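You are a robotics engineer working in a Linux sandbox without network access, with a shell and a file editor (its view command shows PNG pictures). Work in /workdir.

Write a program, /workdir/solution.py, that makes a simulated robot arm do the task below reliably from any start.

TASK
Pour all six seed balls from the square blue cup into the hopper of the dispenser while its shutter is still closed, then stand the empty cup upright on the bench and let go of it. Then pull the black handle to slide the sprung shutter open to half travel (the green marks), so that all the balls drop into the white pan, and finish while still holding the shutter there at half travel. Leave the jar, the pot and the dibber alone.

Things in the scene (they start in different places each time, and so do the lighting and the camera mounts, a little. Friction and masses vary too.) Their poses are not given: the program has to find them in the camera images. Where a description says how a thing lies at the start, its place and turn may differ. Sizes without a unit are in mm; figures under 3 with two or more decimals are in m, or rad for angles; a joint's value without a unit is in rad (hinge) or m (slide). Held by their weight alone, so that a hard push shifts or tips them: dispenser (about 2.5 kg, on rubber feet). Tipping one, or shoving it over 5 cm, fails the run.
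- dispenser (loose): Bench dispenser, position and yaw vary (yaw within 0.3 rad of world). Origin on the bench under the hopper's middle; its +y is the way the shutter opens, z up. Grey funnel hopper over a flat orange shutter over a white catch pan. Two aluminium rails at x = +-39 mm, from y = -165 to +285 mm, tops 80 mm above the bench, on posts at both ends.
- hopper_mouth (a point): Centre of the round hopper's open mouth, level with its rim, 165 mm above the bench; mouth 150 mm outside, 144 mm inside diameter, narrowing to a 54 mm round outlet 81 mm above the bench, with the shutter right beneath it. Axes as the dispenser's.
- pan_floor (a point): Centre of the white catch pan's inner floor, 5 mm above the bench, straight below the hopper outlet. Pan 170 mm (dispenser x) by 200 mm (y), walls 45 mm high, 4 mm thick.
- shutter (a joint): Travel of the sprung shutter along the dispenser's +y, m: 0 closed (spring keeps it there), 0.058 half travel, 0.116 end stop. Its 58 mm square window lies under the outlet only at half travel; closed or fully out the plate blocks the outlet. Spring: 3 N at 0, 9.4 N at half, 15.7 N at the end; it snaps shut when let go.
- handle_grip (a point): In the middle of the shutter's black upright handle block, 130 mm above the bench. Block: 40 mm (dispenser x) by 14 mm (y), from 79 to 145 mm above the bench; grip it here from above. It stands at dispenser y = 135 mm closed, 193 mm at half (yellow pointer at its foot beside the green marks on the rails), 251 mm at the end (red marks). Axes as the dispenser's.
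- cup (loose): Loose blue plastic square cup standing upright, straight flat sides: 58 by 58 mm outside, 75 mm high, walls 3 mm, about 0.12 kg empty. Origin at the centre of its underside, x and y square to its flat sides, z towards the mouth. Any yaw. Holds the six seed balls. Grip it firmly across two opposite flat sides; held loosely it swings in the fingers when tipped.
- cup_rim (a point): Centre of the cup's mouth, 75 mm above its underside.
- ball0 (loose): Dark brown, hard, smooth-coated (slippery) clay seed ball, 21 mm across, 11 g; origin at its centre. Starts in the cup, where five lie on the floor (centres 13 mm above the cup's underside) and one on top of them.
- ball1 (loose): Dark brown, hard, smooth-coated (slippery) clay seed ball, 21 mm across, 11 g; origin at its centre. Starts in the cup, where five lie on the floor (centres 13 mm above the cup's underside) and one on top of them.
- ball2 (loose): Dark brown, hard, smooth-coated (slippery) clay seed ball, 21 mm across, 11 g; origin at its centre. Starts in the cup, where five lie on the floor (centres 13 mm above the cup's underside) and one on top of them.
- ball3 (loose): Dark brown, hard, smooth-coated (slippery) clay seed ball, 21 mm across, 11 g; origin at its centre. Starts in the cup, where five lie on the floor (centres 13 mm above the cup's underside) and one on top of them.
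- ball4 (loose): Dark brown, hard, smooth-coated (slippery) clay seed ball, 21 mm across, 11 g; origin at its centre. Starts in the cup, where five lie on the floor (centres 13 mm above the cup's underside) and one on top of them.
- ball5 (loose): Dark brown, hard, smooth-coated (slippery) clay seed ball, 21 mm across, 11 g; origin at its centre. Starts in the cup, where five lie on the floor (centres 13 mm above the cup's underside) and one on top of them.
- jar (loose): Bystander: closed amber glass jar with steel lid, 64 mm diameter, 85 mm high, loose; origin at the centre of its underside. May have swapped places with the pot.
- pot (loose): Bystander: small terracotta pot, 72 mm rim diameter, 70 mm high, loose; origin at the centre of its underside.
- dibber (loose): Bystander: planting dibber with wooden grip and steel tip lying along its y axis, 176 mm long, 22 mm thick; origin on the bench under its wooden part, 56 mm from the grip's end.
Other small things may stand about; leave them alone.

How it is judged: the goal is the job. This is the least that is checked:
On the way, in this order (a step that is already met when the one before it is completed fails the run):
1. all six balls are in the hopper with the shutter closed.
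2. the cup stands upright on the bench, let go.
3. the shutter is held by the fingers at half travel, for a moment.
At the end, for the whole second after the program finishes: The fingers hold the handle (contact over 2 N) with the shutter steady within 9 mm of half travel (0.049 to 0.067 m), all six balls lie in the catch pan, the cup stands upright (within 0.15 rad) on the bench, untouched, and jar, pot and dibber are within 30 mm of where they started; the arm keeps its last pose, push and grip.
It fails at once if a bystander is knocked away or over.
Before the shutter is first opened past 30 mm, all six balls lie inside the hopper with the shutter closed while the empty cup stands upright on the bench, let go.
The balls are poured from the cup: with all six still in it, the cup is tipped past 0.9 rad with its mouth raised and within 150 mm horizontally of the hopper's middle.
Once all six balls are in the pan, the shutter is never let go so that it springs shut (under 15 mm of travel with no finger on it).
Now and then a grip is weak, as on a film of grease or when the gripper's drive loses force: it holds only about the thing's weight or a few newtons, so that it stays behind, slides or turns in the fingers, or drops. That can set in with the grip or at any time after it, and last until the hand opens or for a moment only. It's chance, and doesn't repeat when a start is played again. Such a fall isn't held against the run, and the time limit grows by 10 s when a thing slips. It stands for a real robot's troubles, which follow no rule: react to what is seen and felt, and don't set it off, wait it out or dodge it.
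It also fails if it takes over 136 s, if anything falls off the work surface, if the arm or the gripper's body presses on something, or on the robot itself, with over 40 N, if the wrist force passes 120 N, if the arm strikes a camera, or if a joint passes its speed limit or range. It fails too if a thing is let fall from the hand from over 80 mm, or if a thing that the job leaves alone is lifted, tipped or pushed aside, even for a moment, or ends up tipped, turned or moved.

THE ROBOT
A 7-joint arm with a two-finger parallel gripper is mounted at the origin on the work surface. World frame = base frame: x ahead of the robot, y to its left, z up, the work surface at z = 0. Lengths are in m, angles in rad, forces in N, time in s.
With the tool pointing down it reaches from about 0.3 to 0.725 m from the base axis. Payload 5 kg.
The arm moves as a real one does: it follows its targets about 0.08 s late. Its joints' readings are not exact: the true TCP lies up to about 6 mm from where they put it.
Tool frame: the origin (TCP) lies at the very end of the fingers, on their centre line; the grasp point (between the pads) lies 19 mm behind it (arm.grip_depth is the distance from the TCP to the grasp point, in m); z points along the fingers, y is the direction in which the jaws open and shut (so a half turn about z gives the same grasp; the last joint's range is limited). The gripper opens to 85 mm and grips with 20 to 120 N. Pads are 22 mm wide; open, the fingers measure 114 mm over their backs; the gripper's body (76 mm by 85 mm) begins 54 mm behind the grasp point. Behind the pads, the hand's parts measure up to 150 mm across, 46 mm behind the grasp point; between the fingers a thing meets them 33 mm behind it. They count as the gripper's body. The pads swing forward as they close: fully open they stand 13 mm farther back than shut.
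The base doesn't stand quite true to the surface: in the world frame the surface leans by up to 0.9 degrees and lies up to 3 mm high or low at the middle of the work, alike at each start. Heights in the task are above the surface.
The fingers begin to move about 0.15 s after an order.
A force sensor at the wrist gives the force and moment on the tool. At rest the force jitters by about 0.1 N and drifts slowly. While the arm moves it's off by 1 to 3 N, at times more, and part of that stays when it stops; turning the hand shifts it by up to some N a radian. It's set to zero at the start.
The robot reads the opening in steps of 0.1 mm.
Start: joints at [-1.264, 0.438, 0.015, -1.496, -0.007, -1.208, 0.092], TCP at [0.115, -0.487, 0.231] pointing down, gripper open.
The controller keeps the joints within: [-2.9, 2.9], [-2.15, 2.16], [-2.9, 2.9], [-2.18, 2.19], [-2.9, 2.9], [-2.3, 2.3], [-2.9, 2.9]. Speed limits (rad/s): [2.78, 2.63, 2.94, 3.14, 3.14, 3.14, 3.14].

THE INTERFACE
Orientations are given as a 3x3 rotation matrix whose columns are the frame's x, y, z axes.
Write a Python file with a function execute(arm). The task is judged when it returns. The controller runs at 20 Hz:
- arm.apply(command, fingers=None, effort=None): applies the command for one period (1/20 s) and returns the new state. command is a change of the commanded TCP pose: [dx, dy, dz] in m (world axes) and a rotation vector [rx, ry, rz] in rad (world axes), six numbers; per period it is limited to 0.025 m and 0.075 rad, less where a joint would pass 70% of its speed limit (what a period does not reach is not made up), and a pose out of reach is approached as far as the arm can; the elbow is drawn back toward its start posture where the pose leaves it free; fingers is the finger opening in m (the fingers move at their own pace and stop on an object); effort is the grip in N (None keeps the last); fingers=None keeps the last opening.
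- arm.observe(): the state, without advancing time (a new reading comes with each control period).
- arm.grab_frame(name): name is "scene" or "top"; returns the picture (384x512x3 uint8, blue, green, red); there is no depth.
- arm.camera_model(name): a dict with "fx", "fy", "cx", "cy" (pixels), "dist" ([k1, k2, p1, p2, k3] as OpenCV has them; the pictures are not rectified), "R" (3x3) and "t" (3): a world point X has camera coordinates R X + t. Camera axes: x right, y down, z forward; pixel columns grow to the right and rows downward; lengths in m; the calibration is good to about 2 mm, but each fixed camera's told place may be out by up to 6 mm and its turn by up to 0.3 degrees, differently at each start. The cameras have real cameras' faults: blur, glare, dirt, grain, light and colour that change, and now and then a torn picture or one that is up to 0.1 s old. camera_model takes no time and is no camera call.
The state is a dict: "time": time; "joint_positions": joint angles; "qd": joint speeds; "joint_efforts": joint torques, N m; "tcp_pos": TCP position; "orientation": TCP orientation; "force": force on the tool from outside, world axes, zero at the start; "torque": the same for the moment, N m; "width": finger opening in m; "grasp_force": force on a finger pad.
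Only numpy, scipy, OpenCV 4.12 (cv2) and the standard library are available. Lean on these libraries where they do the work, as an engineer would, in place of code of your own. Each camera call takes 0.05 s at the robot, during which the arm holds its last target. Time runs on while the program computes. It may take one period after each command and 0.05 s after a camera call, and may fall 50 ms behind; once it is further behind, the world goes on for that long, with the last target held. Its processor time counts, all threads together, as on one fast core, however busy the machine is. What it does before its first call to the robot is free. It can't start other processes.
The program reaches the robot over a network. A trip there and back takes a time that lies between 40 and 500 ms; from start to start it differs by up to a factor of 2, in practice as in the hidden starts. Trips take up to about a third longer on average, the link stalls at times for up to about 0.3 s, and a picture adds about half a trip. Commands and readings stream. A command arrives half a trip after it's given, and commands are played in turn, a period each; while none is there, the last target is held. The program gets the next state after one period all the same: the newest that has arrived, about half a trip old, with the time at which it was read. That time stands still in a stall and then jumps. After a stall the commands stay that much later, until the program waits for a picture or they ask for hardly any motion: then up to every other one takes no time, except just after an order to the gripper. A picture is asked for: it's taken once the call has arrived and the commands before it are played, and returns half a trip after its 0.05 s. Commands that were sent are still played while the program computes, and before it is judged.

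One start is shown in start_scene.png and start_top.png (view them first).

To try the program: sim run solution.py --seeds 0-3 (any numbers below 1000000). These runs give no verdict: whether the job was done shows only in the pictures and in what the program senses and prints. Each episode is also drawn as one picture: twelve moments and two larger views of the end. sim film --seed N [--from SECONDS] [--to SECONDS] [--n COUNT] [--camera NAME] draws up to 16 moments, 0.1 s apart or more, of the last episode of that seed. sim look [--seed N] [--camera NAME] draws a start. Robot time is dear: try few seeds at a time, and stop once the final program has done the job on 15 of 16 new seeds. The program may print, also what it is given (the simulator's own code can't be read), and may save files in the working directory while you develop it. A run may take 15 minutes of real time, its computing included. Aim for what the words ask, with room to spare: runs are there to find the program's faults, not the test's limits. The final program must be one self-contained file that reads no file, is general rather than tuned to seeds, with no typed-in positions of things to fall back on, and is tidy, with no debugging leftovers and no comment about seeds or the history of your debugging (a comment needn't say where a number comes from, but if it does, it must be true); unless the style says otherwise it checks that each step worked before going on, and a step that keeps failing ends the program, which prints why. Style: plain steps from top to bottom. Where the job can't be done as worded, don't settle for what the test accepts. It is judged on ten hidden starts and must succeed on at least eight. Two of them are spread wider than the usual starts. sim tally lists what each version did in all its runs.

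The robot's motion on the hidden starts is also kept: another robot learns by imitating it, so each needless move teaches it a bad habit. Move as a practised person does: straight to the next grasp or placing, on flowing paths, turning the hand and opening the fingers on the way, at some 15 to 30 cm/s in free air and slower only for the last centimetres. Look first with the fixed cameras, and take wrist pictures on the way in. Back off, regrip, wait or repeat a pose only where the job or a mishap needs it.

View /workdir/start_scene.png

View /workdir/start_top.png

```bash
cd /workdir; ls -la; sim --help; nproc; python3 -c "import cv2,scipy,numpy,sys;print(cv2.__version__,scipy.__version__,numpy.__version__,sys.version)"; python3 -c "import matplotlib"
```

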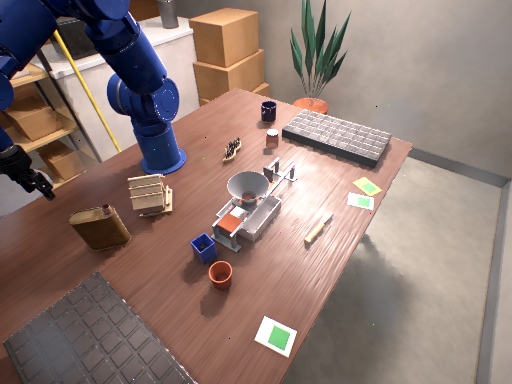

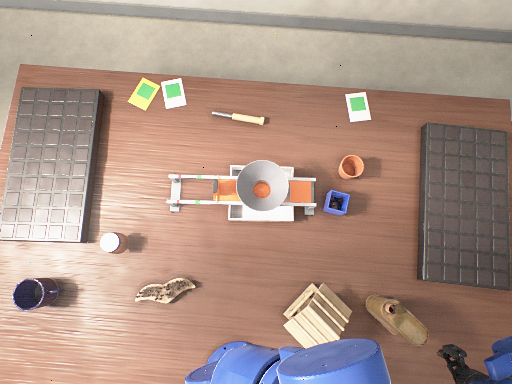

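```text
total 596
drwxr-xr-x  3 agent agent   4096 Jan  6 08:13 .
drwxr-xr-x 23 root  root    4096 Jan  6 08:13 ..
drwxr-xr-x  2 agent agent   4096 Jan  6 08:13 pics
-rw-r--r--  1 agent agent 271236 Jan  1  1970 start_scene.png
-rw-r--r--  1 agent agent 319516 Jan  1  1970 start_top.png
usage: sim [-h] {run,look,film,tally} ...

positional arguments:
  {run,look,film,tally}

options:
  -h, --help            show this help message and exit
4
4.12.0 1.16.1 2.3.5 3.13.15 (main, Aug  5 2026, 12:25:43) [GCC 15.3.0]
Traceback (most recent call last):
  File "<string>", line 1, in <module>
    import matplotlib
ModuleNotFoundError: No module named 'matplotlib'
```

```bash
cd /workdir; sim run --help; sim look --help; sim film --help; sim tally --help; ls pics; python3 -c "
import cv2
for n,(x,y) in (('top',(150,100)),('scene',(150,130))):
    i=cv2.imread(f'start_{n}.png')[y:y+170,x:x+240]
    cv2.imwrite(f'/tmp/{n}.png',cv2.resize(i,None,fx=5,fy=5,interpolation=cv2.INTER_CUBIC))
"
```

View /tmp/top.png

View /tmp/scene.png

```text
usage: sim run [-h] [--seeds SEEDS] [--film] program

positional arguments:
  program

options:
  -h, --help     show this help message and exit
  --seeds SEEDS
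  --film
usage: sim look [-h] [--seed SEED] [--camera CAMERA]

options:
  -h, --help       show this help message and exit
  --seed SEED
  --camera CAMERA
usage: sim film [-h] [--seed SEED] [--from START] [--to STOP] [--n N]
                [--camera CAMERA]

options:
  -h, --help       show this help message and exit
  --seed SEED
  --from START
  --to STOP
  --n N
  --camera CAMERA
usage: sim tally [-h] [program]

positional arguments:
  program

options:
  -h, --help  show this help message and exit
```

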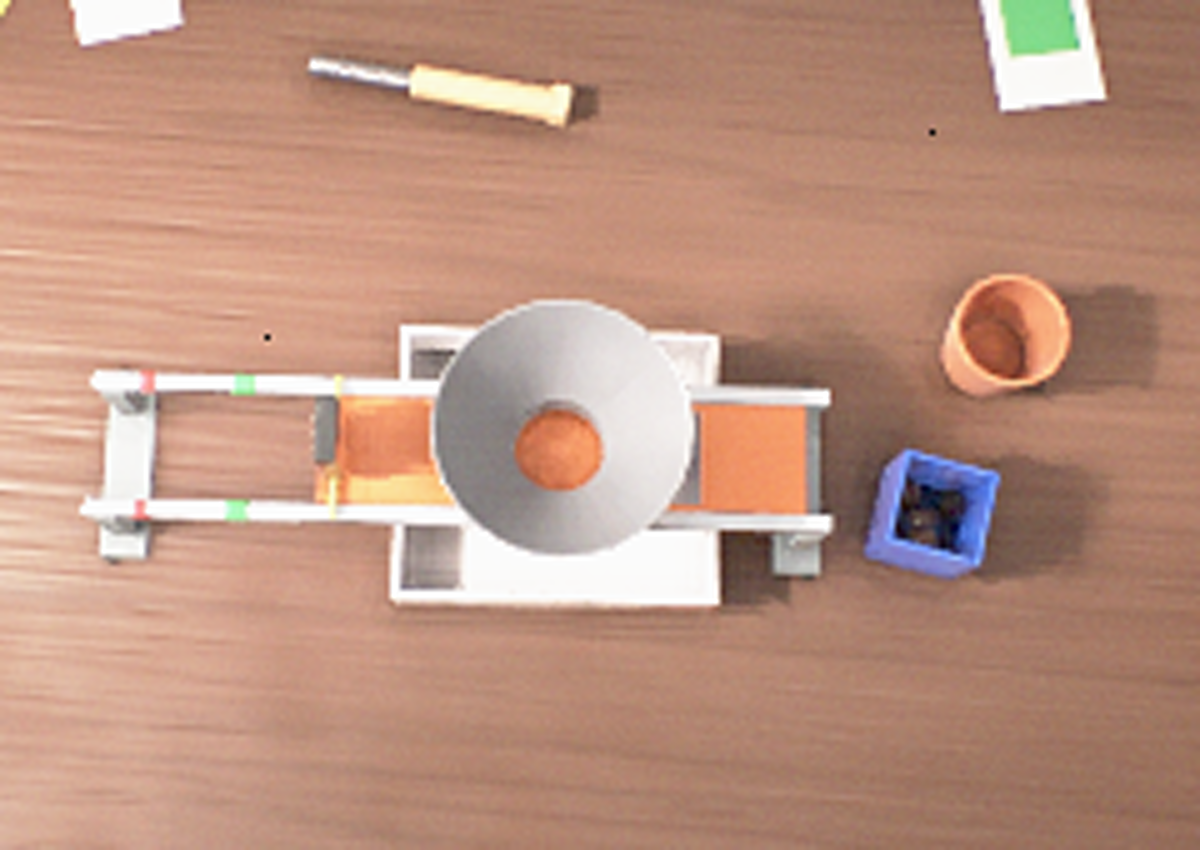

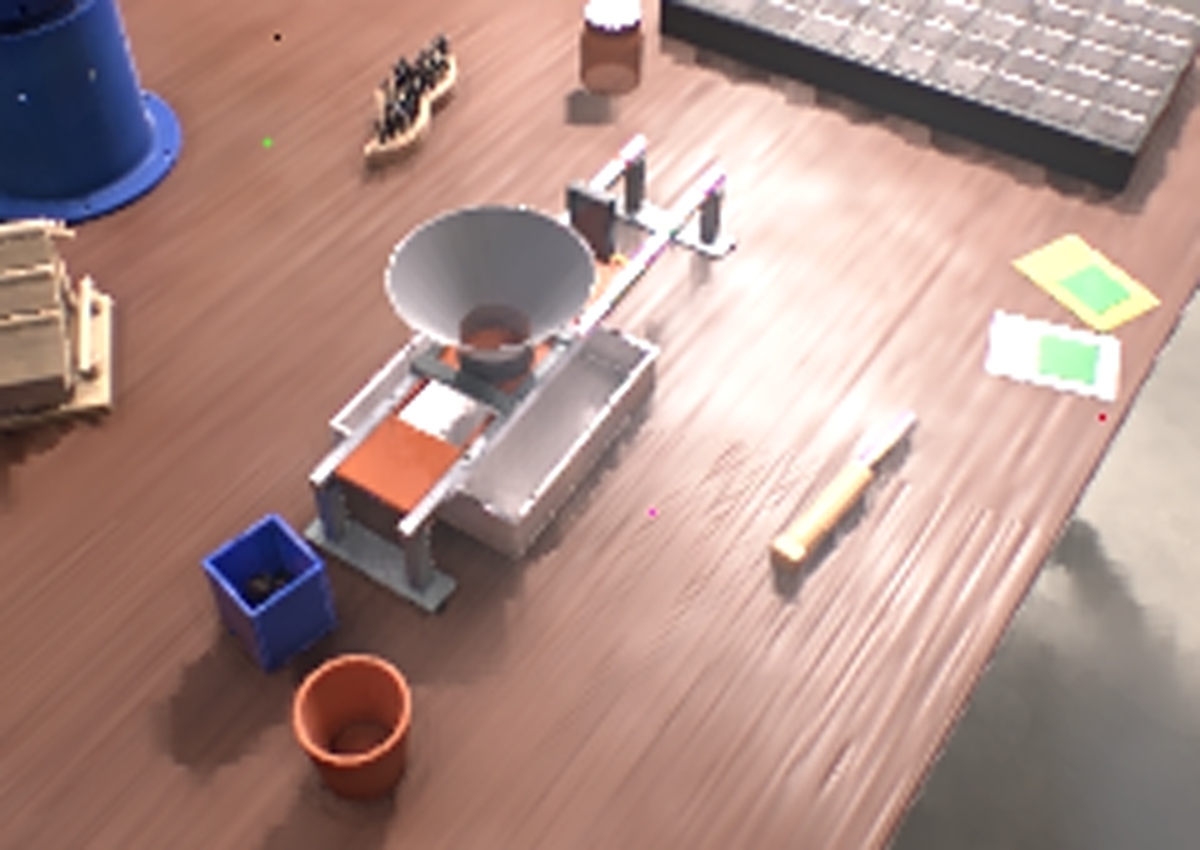

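```bash
cd /workdir; time sim look --seed 1; sim look --seed 1 --camera top;  ls pics; sim tally
```

```text
picture: /workdir/pics/look_1.png
picture: /workdir/pics/look_2.png
look_1.png
look_2.png
no runs yet

real	0m3.411s
user	0m0.030s
sys	0m0.013s
```

View /workdir/pics/look_1.png

```bash
cd /workdir; python3 -c "
import cv2
print(cv2.imread('pics/look_1.png').shape,cv2.imread('pics/look_2.png').shape)"; mkdir -p looks; for s in $(seq 0 23); do for c in top scene; do f=$(sim look --seed $s --camera $c | sed 's/picture: //'); mv $f looks/${c}_$s.png; done; done
python3 -c "
import cv2,numpy as np
for c in ('top','scene'):
  for k in range(2):
    im=[cv2.resize(cv2.imread(f'looks/{c}_{s}.png'),(512,384)) for s in range(12*k,12*k+12)]
    cv2.imwrite(f'/tmp/{c}{k}.png',np.vstack([np.hstack(im[4*i:4*i+4]) for i in range(3)]))
"
```

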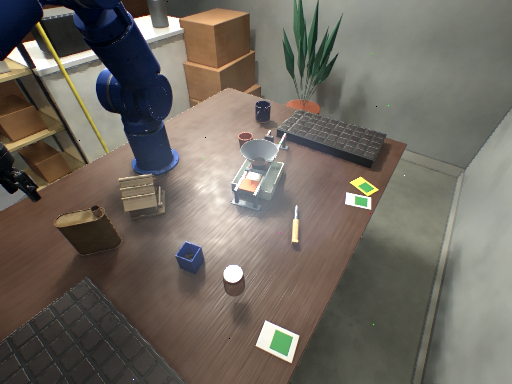

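```text
(384, 512, 3) (384, 512, 3)
```

View /tmp/top0.png

View /tmp/top1.png

View /tmp/scene0.png

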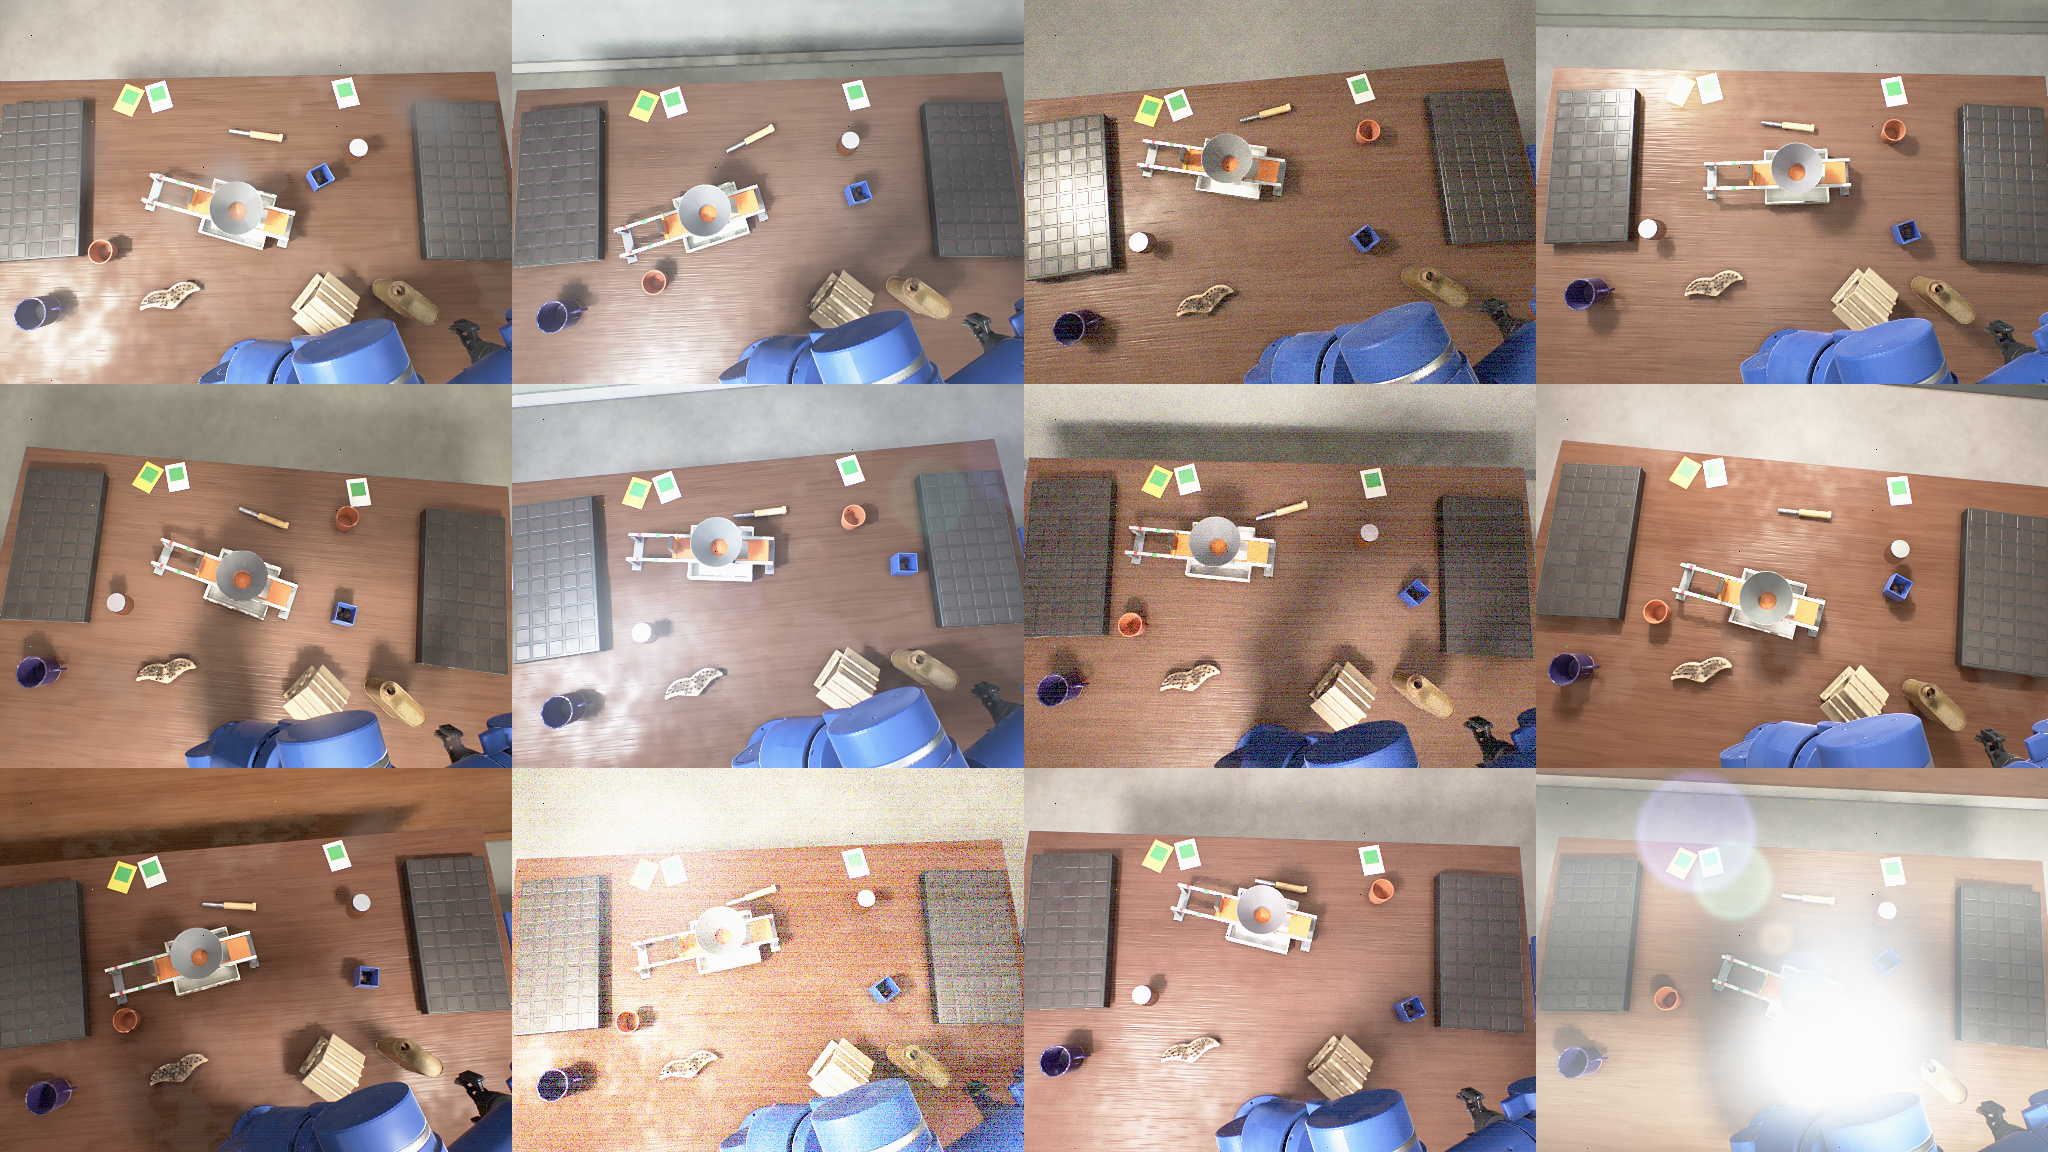

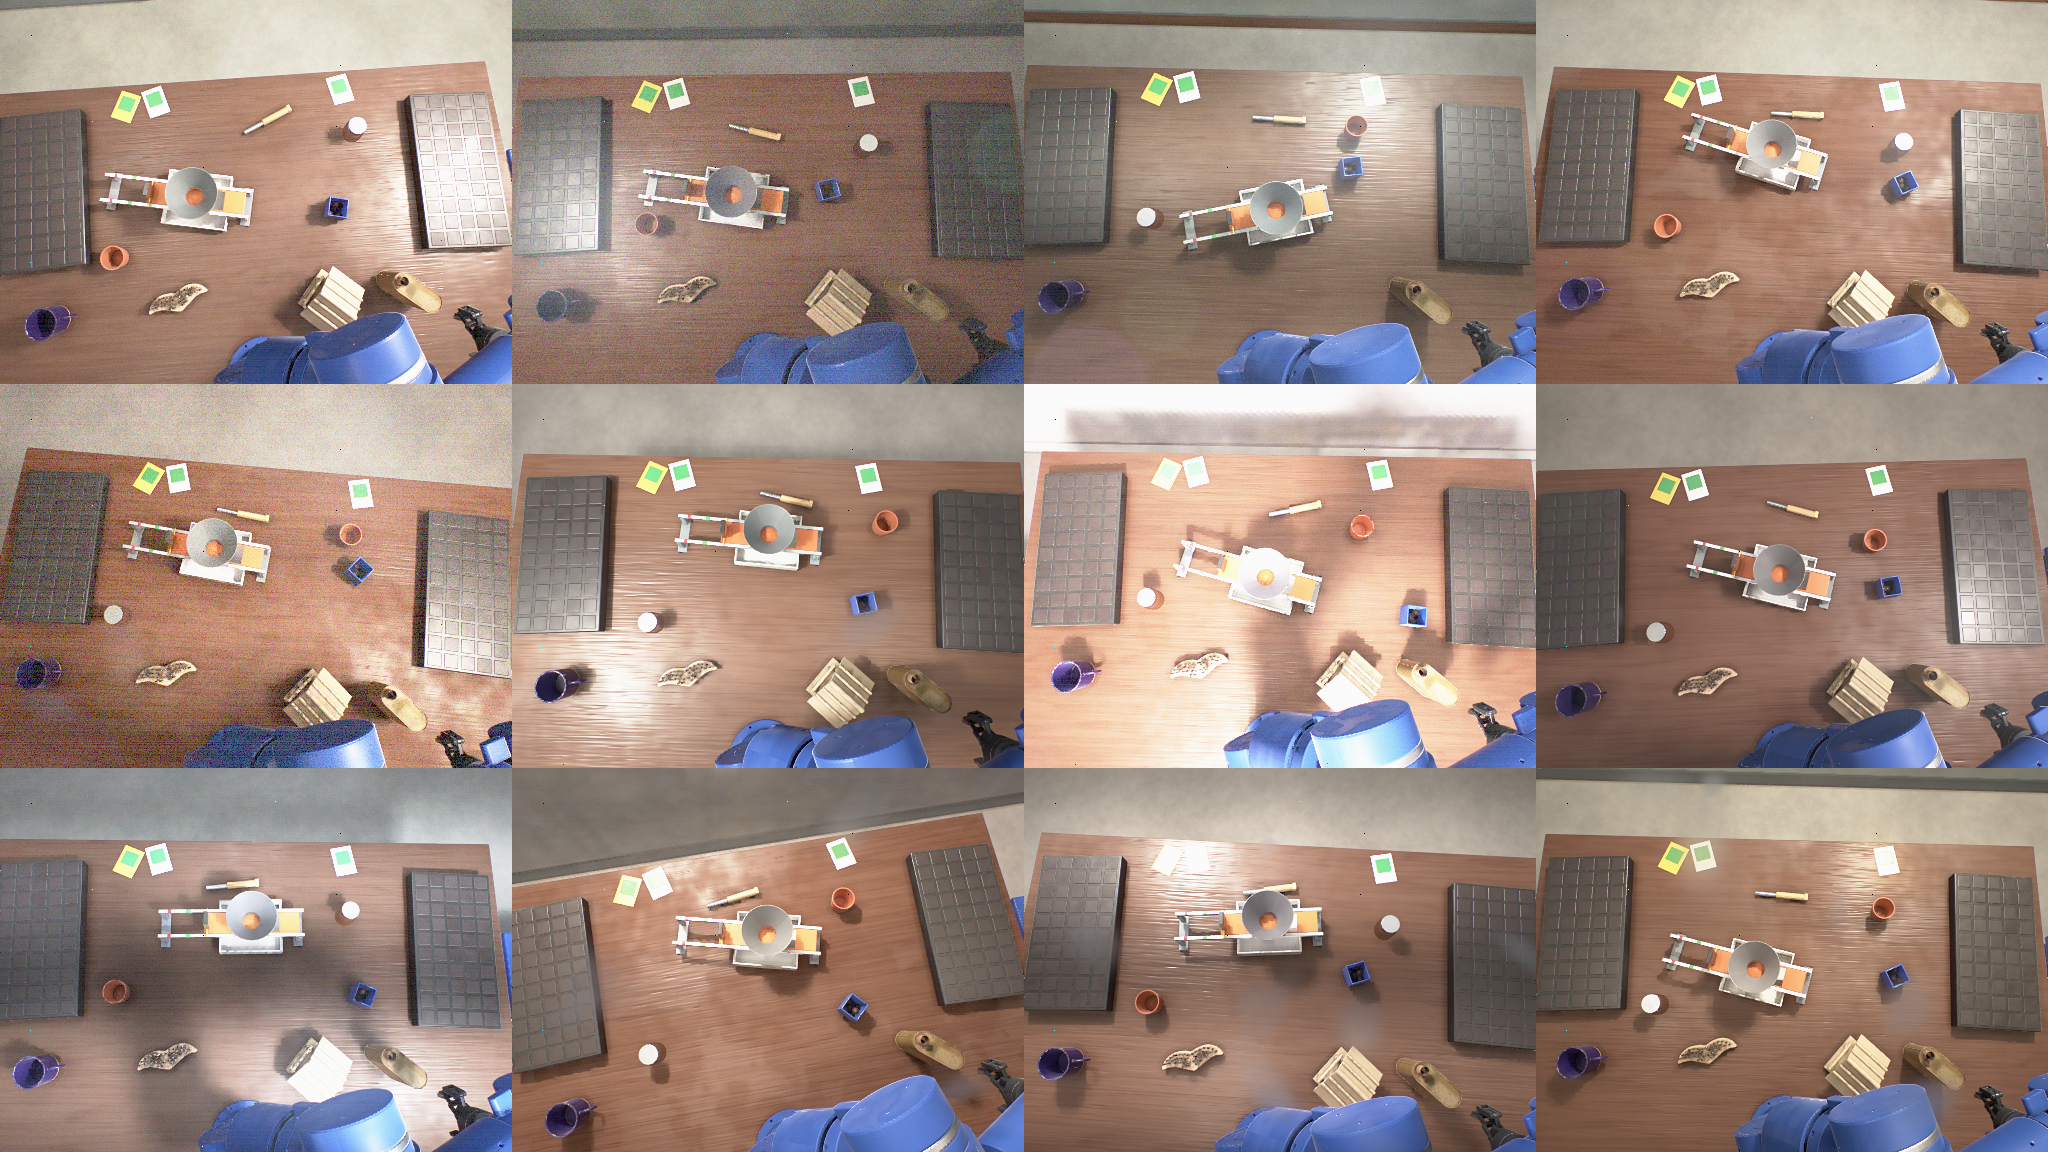

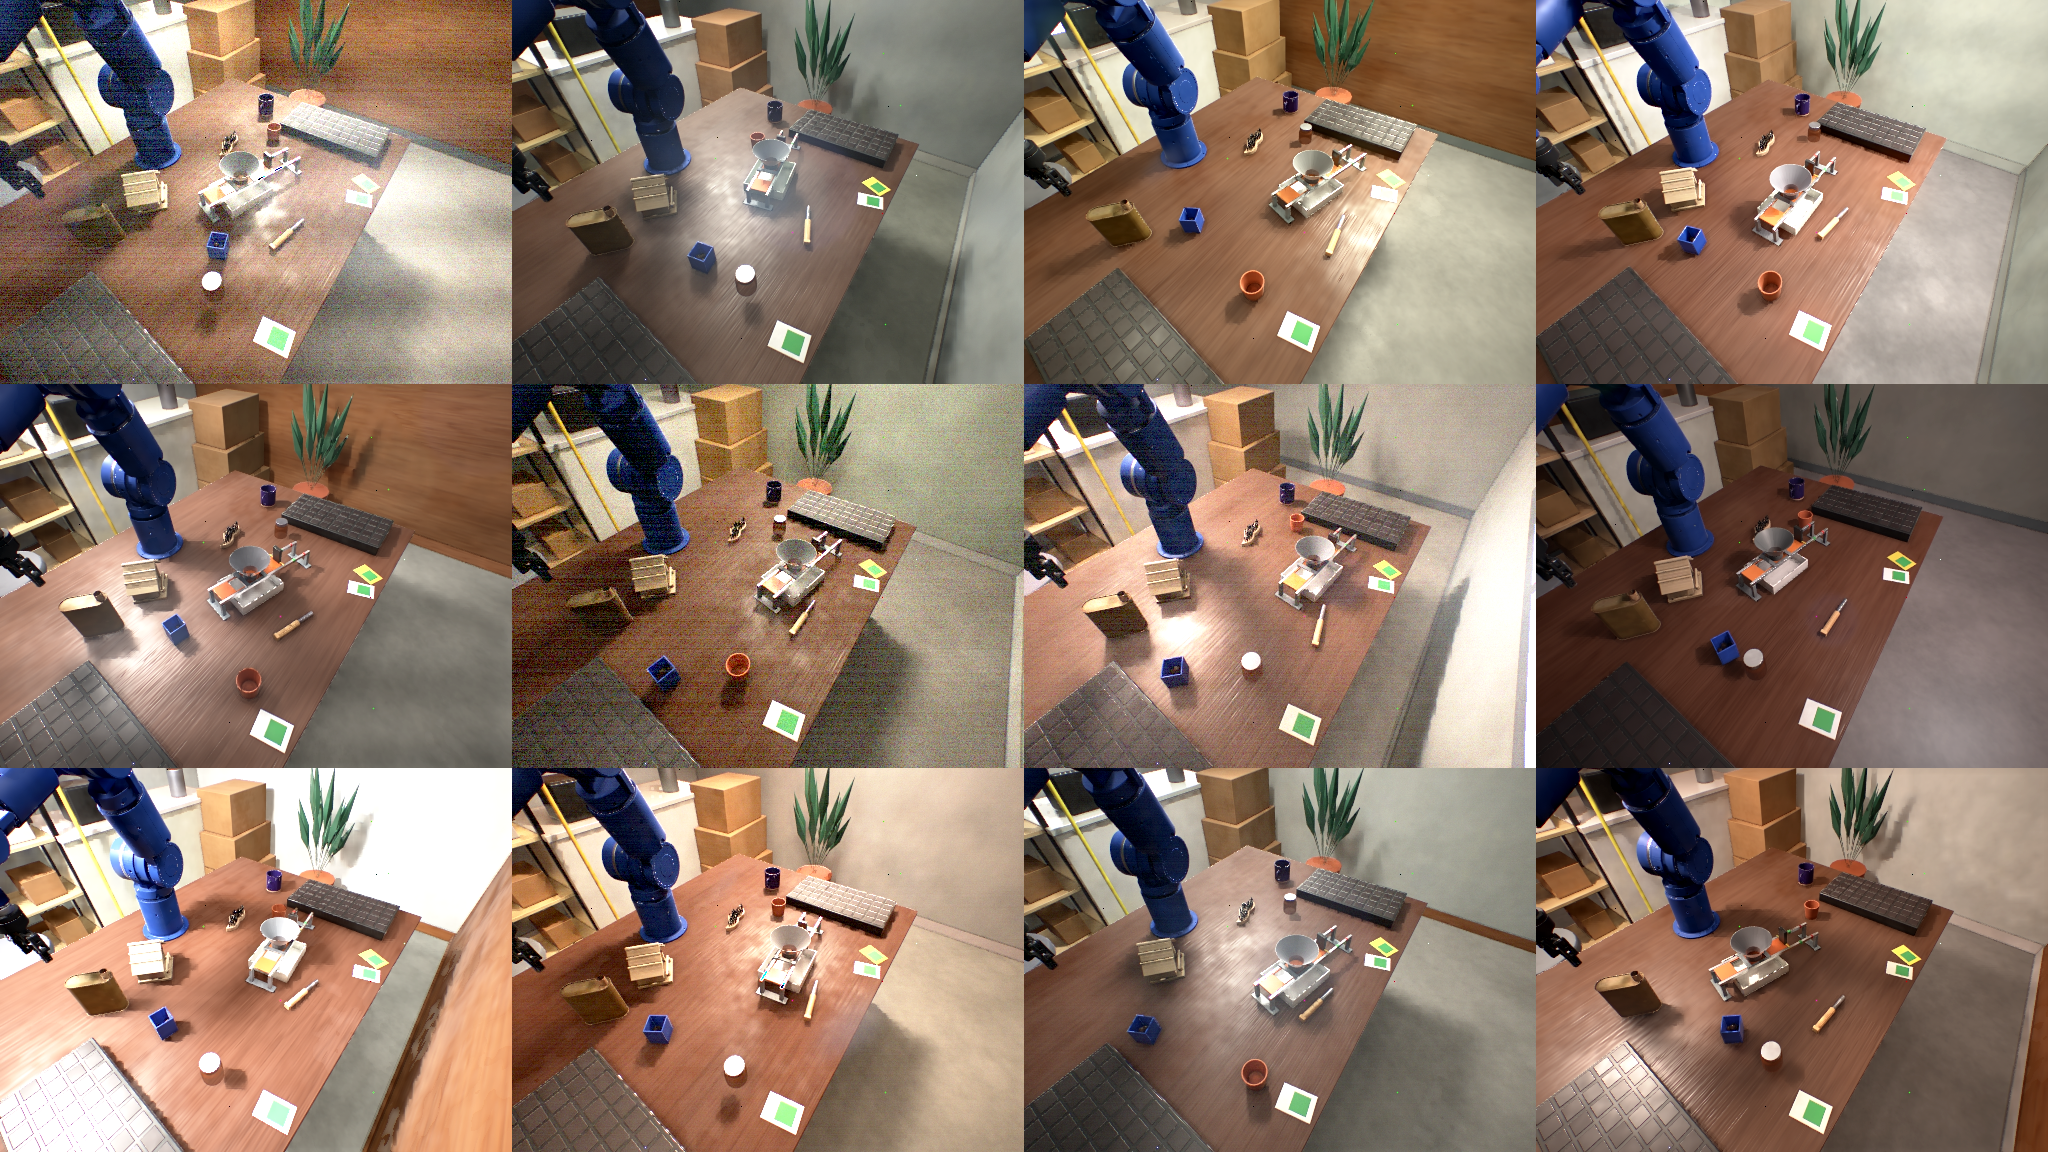

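```bash
cd /workdir; mkdir -p data dev; cat > dev/probe.py <<'E'
import numpy as np, pickle, time
def execute(arm):
    d={'cams':{n:arm.camera_model(n) for n in('top','scene')},'top':[],'scene':[]}
    ts=[arm.observe()['time']]
    for k in range(3):
        for n in('top','scene'):
            d[n].append(arm.grab_frame(n)); ts.append(arm.observe()['time'])
    d['state']=arm.observe()
    tag='%08d'%(abs(d['cams']['top']['t'][0])*1e9%1e8)
    pickle.dump(d,open(f'/workdir/data/p_{tag}.pkl','wb'))
    print('TAG',tag,np.round(ts,2))
E
time sim run dev/probe.py --seeds 0-1; ls data pics; python3 -c "
import pickle,glob,numpy as np
for f in glob.glob('data/p_*'):
    d=pickle.load(open(f,'rb'));print(d['cams'],d['state'])
    for c in d['cams'].values(): print(-np.array(c['R']).T@np.array(c['t']))
"
```

```text
seed 0: ran (4.48 s)
  peaks (forces smoothed over 0.04 s; joint_speed as a share of its limit): {'wrist_N': 0.02, 'joint_speed': 0.0}
  printed:
    TAG 02818228 [0.   0.36 0.93 1.42 1.92 2.51 3.02]
seed 1: ran (4.31 s)
  peaks (forces smoothed over 0.04 s; joint_speed as a share of its limit): {'wrist_N': 0.02, 'joint_speed': 0.0}
  printed:
    TAG 27023613 [0.   0.33 0.88 1.38 1.88 2.38 2.87]
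2 run
data:
p_02818228.pkl
p_27023613.pkl

pics:
look_1.png
look_2.png
{'top': {'fx': 391.672, 'fy': 391.672, 'cx': 253.02800000000002, 'cy': 173.652, 'dist': array([0., 0., 0., 0., 0.]), 'R': array([[-0.02456353, -0.99968689,  0.00476978],
       [-0.97450692,  0.02287993, -0.22318774],
       [ 0.22300872, -0.01013046, -0.97476381]]), 't': array([0.00281823, 0.59552709, 1.12903545])}, 'scene': {'fx': 263.6088888888889, 'fy': 263.6088888888889, 'cx': 255.5, 'cy': 191.5, 'dist': array([-0.0091,  0.0116,  0.    ,  0.    ,  0.    ]), 'R': array([[ 8.10874195e-01,  5.85220302e-01, -4.88104607e-04],
       [ 4.32233578e-01, -5.99459506e-01, -6.73663443e-01],
       [-3.94534122e-01,  5.46045327e-01, -7.39038110e-01]]), 't': array([-0.46510507, -0.16797829,  1.26680019])}} {'time': 3.0167, 'joint_positions': array([-1.26368942,  0.43813873,  0.0150791 , -1.49681001, -0.00670281,
       -1.20799731,  0.09169651]), 'qd': array([ 1.75491373e-03,  7.22849413e-04, -6.14723095e-05, -1.68804625e-03,
        4.07091564e-04, -7.37313954e-04, -1.33290635e-04]), 'joint_efforts': array([ 7.54679615e-02, -8.08235224e+01, -3.45698843e+00,  2.96426830e+01,
       -1.09642505e+00, -2.27430974e-02, -8.31926324e-03]), 'tcp_pos': array([ 0.11482744, -0.48624795,  0.23077461]), 'orientation': array([[ 2.29841970e-01, -9.73227921e-01, -2.86572148e-04],
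       [-9.73227084e-01, -2.29842148e-01,  1.27702600e-03],
       [-1.30870371e-03, -1.46143945e-05, -9.99999144e-01]]), 'force': array([ 0.01822409, -0.10078984,  0.06348841]), 'torque': array([ 0.00366851, -0.00571305, -0.00405189]), 'grasp_force': 0.0, 'width': 0.085386}
[3.28629749e-01 6.29377369e-04 1.23344380e+00]
[ 0.94954346 -0.52023758  0.82282576]
{'top': {'fx': 391.672, 'fy': 391.672, 'cx': 253.02800000000002, 'cy': 173.652, 'dist': array([0., 0., 0., 0., 0.]), 'R': array([[-0.03897274, -0.99923625, -0.00283622],
       [-0.97226666,  0.0385756 , -0.23067178],
       [ 0.23060502, -0.00623235, -0.97302748]]), 't': array([0.02702361, 0.59133687, 1.14887539])}, 'scene': {'fx': 263.6088888888889, 'fy': 263.6088888888889, 'cx': 255.5, 'cy': 191.5, 'dist': array([-0.0091,  0.0116,  0.    ,  0.    ,  0.    ]), 'R': array([[ 0.82077707,  0.57121871,  0.00584641],
       [ 0.40793749, -0.57893453, -0.70598996],
       [-0.39988999,  0.58184534, -0.70819771]]), 't': array([-0.47679027, -0.1483549 ,  1.25185991])}} {'time': 2.8667, 'joint_positions': array([-1.2636984 ,  0.43813151,  0.01508026, -1.49681038, -0.00671923,
       -1.20799973,  0.09170041]), 'qd': array([ 1.47642851e-04, -2.19868944e-03,  1.26385326e-03, -7.81793643e-05,
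       -6.01946984e-05,  1.83958967e-03, -1.07878164e-03]), 'joint_efforts': array([ 7.27713178e-02, -8.08229950e+01, -3.46439648e+00,  2.96474247e+01,
       -1.09229275e+00, -1.43625505e-02, -9.71812340e-03]), 'tcp_pos': array([ 0.11481844, -0.48625072,  0.23077894]), 'orientation': array([[ 2.29836145e-01, -9.73229293e-01, -2.99356249e-04],
       [-9.73228467e-01, -2.29836340e-01,  1.26805538e-03],
       [-1.30291159e-03, -1.02937403e-07, -9.99999151e-01]]), 'force': array([-0.12160422,  0.20524186,  0.04204458]), 'torque': array([0.00112204, 0.0033131 , 0.00323649]), 'grasp_force': 0.0, 'width': 0.085386}
[0.31105388 0.011352   1.25436871]
[ 0.95246429 -0.54192511  0.78461477]

real	0m8.880s
user	0m0.045s
sys	0m0.000s
```

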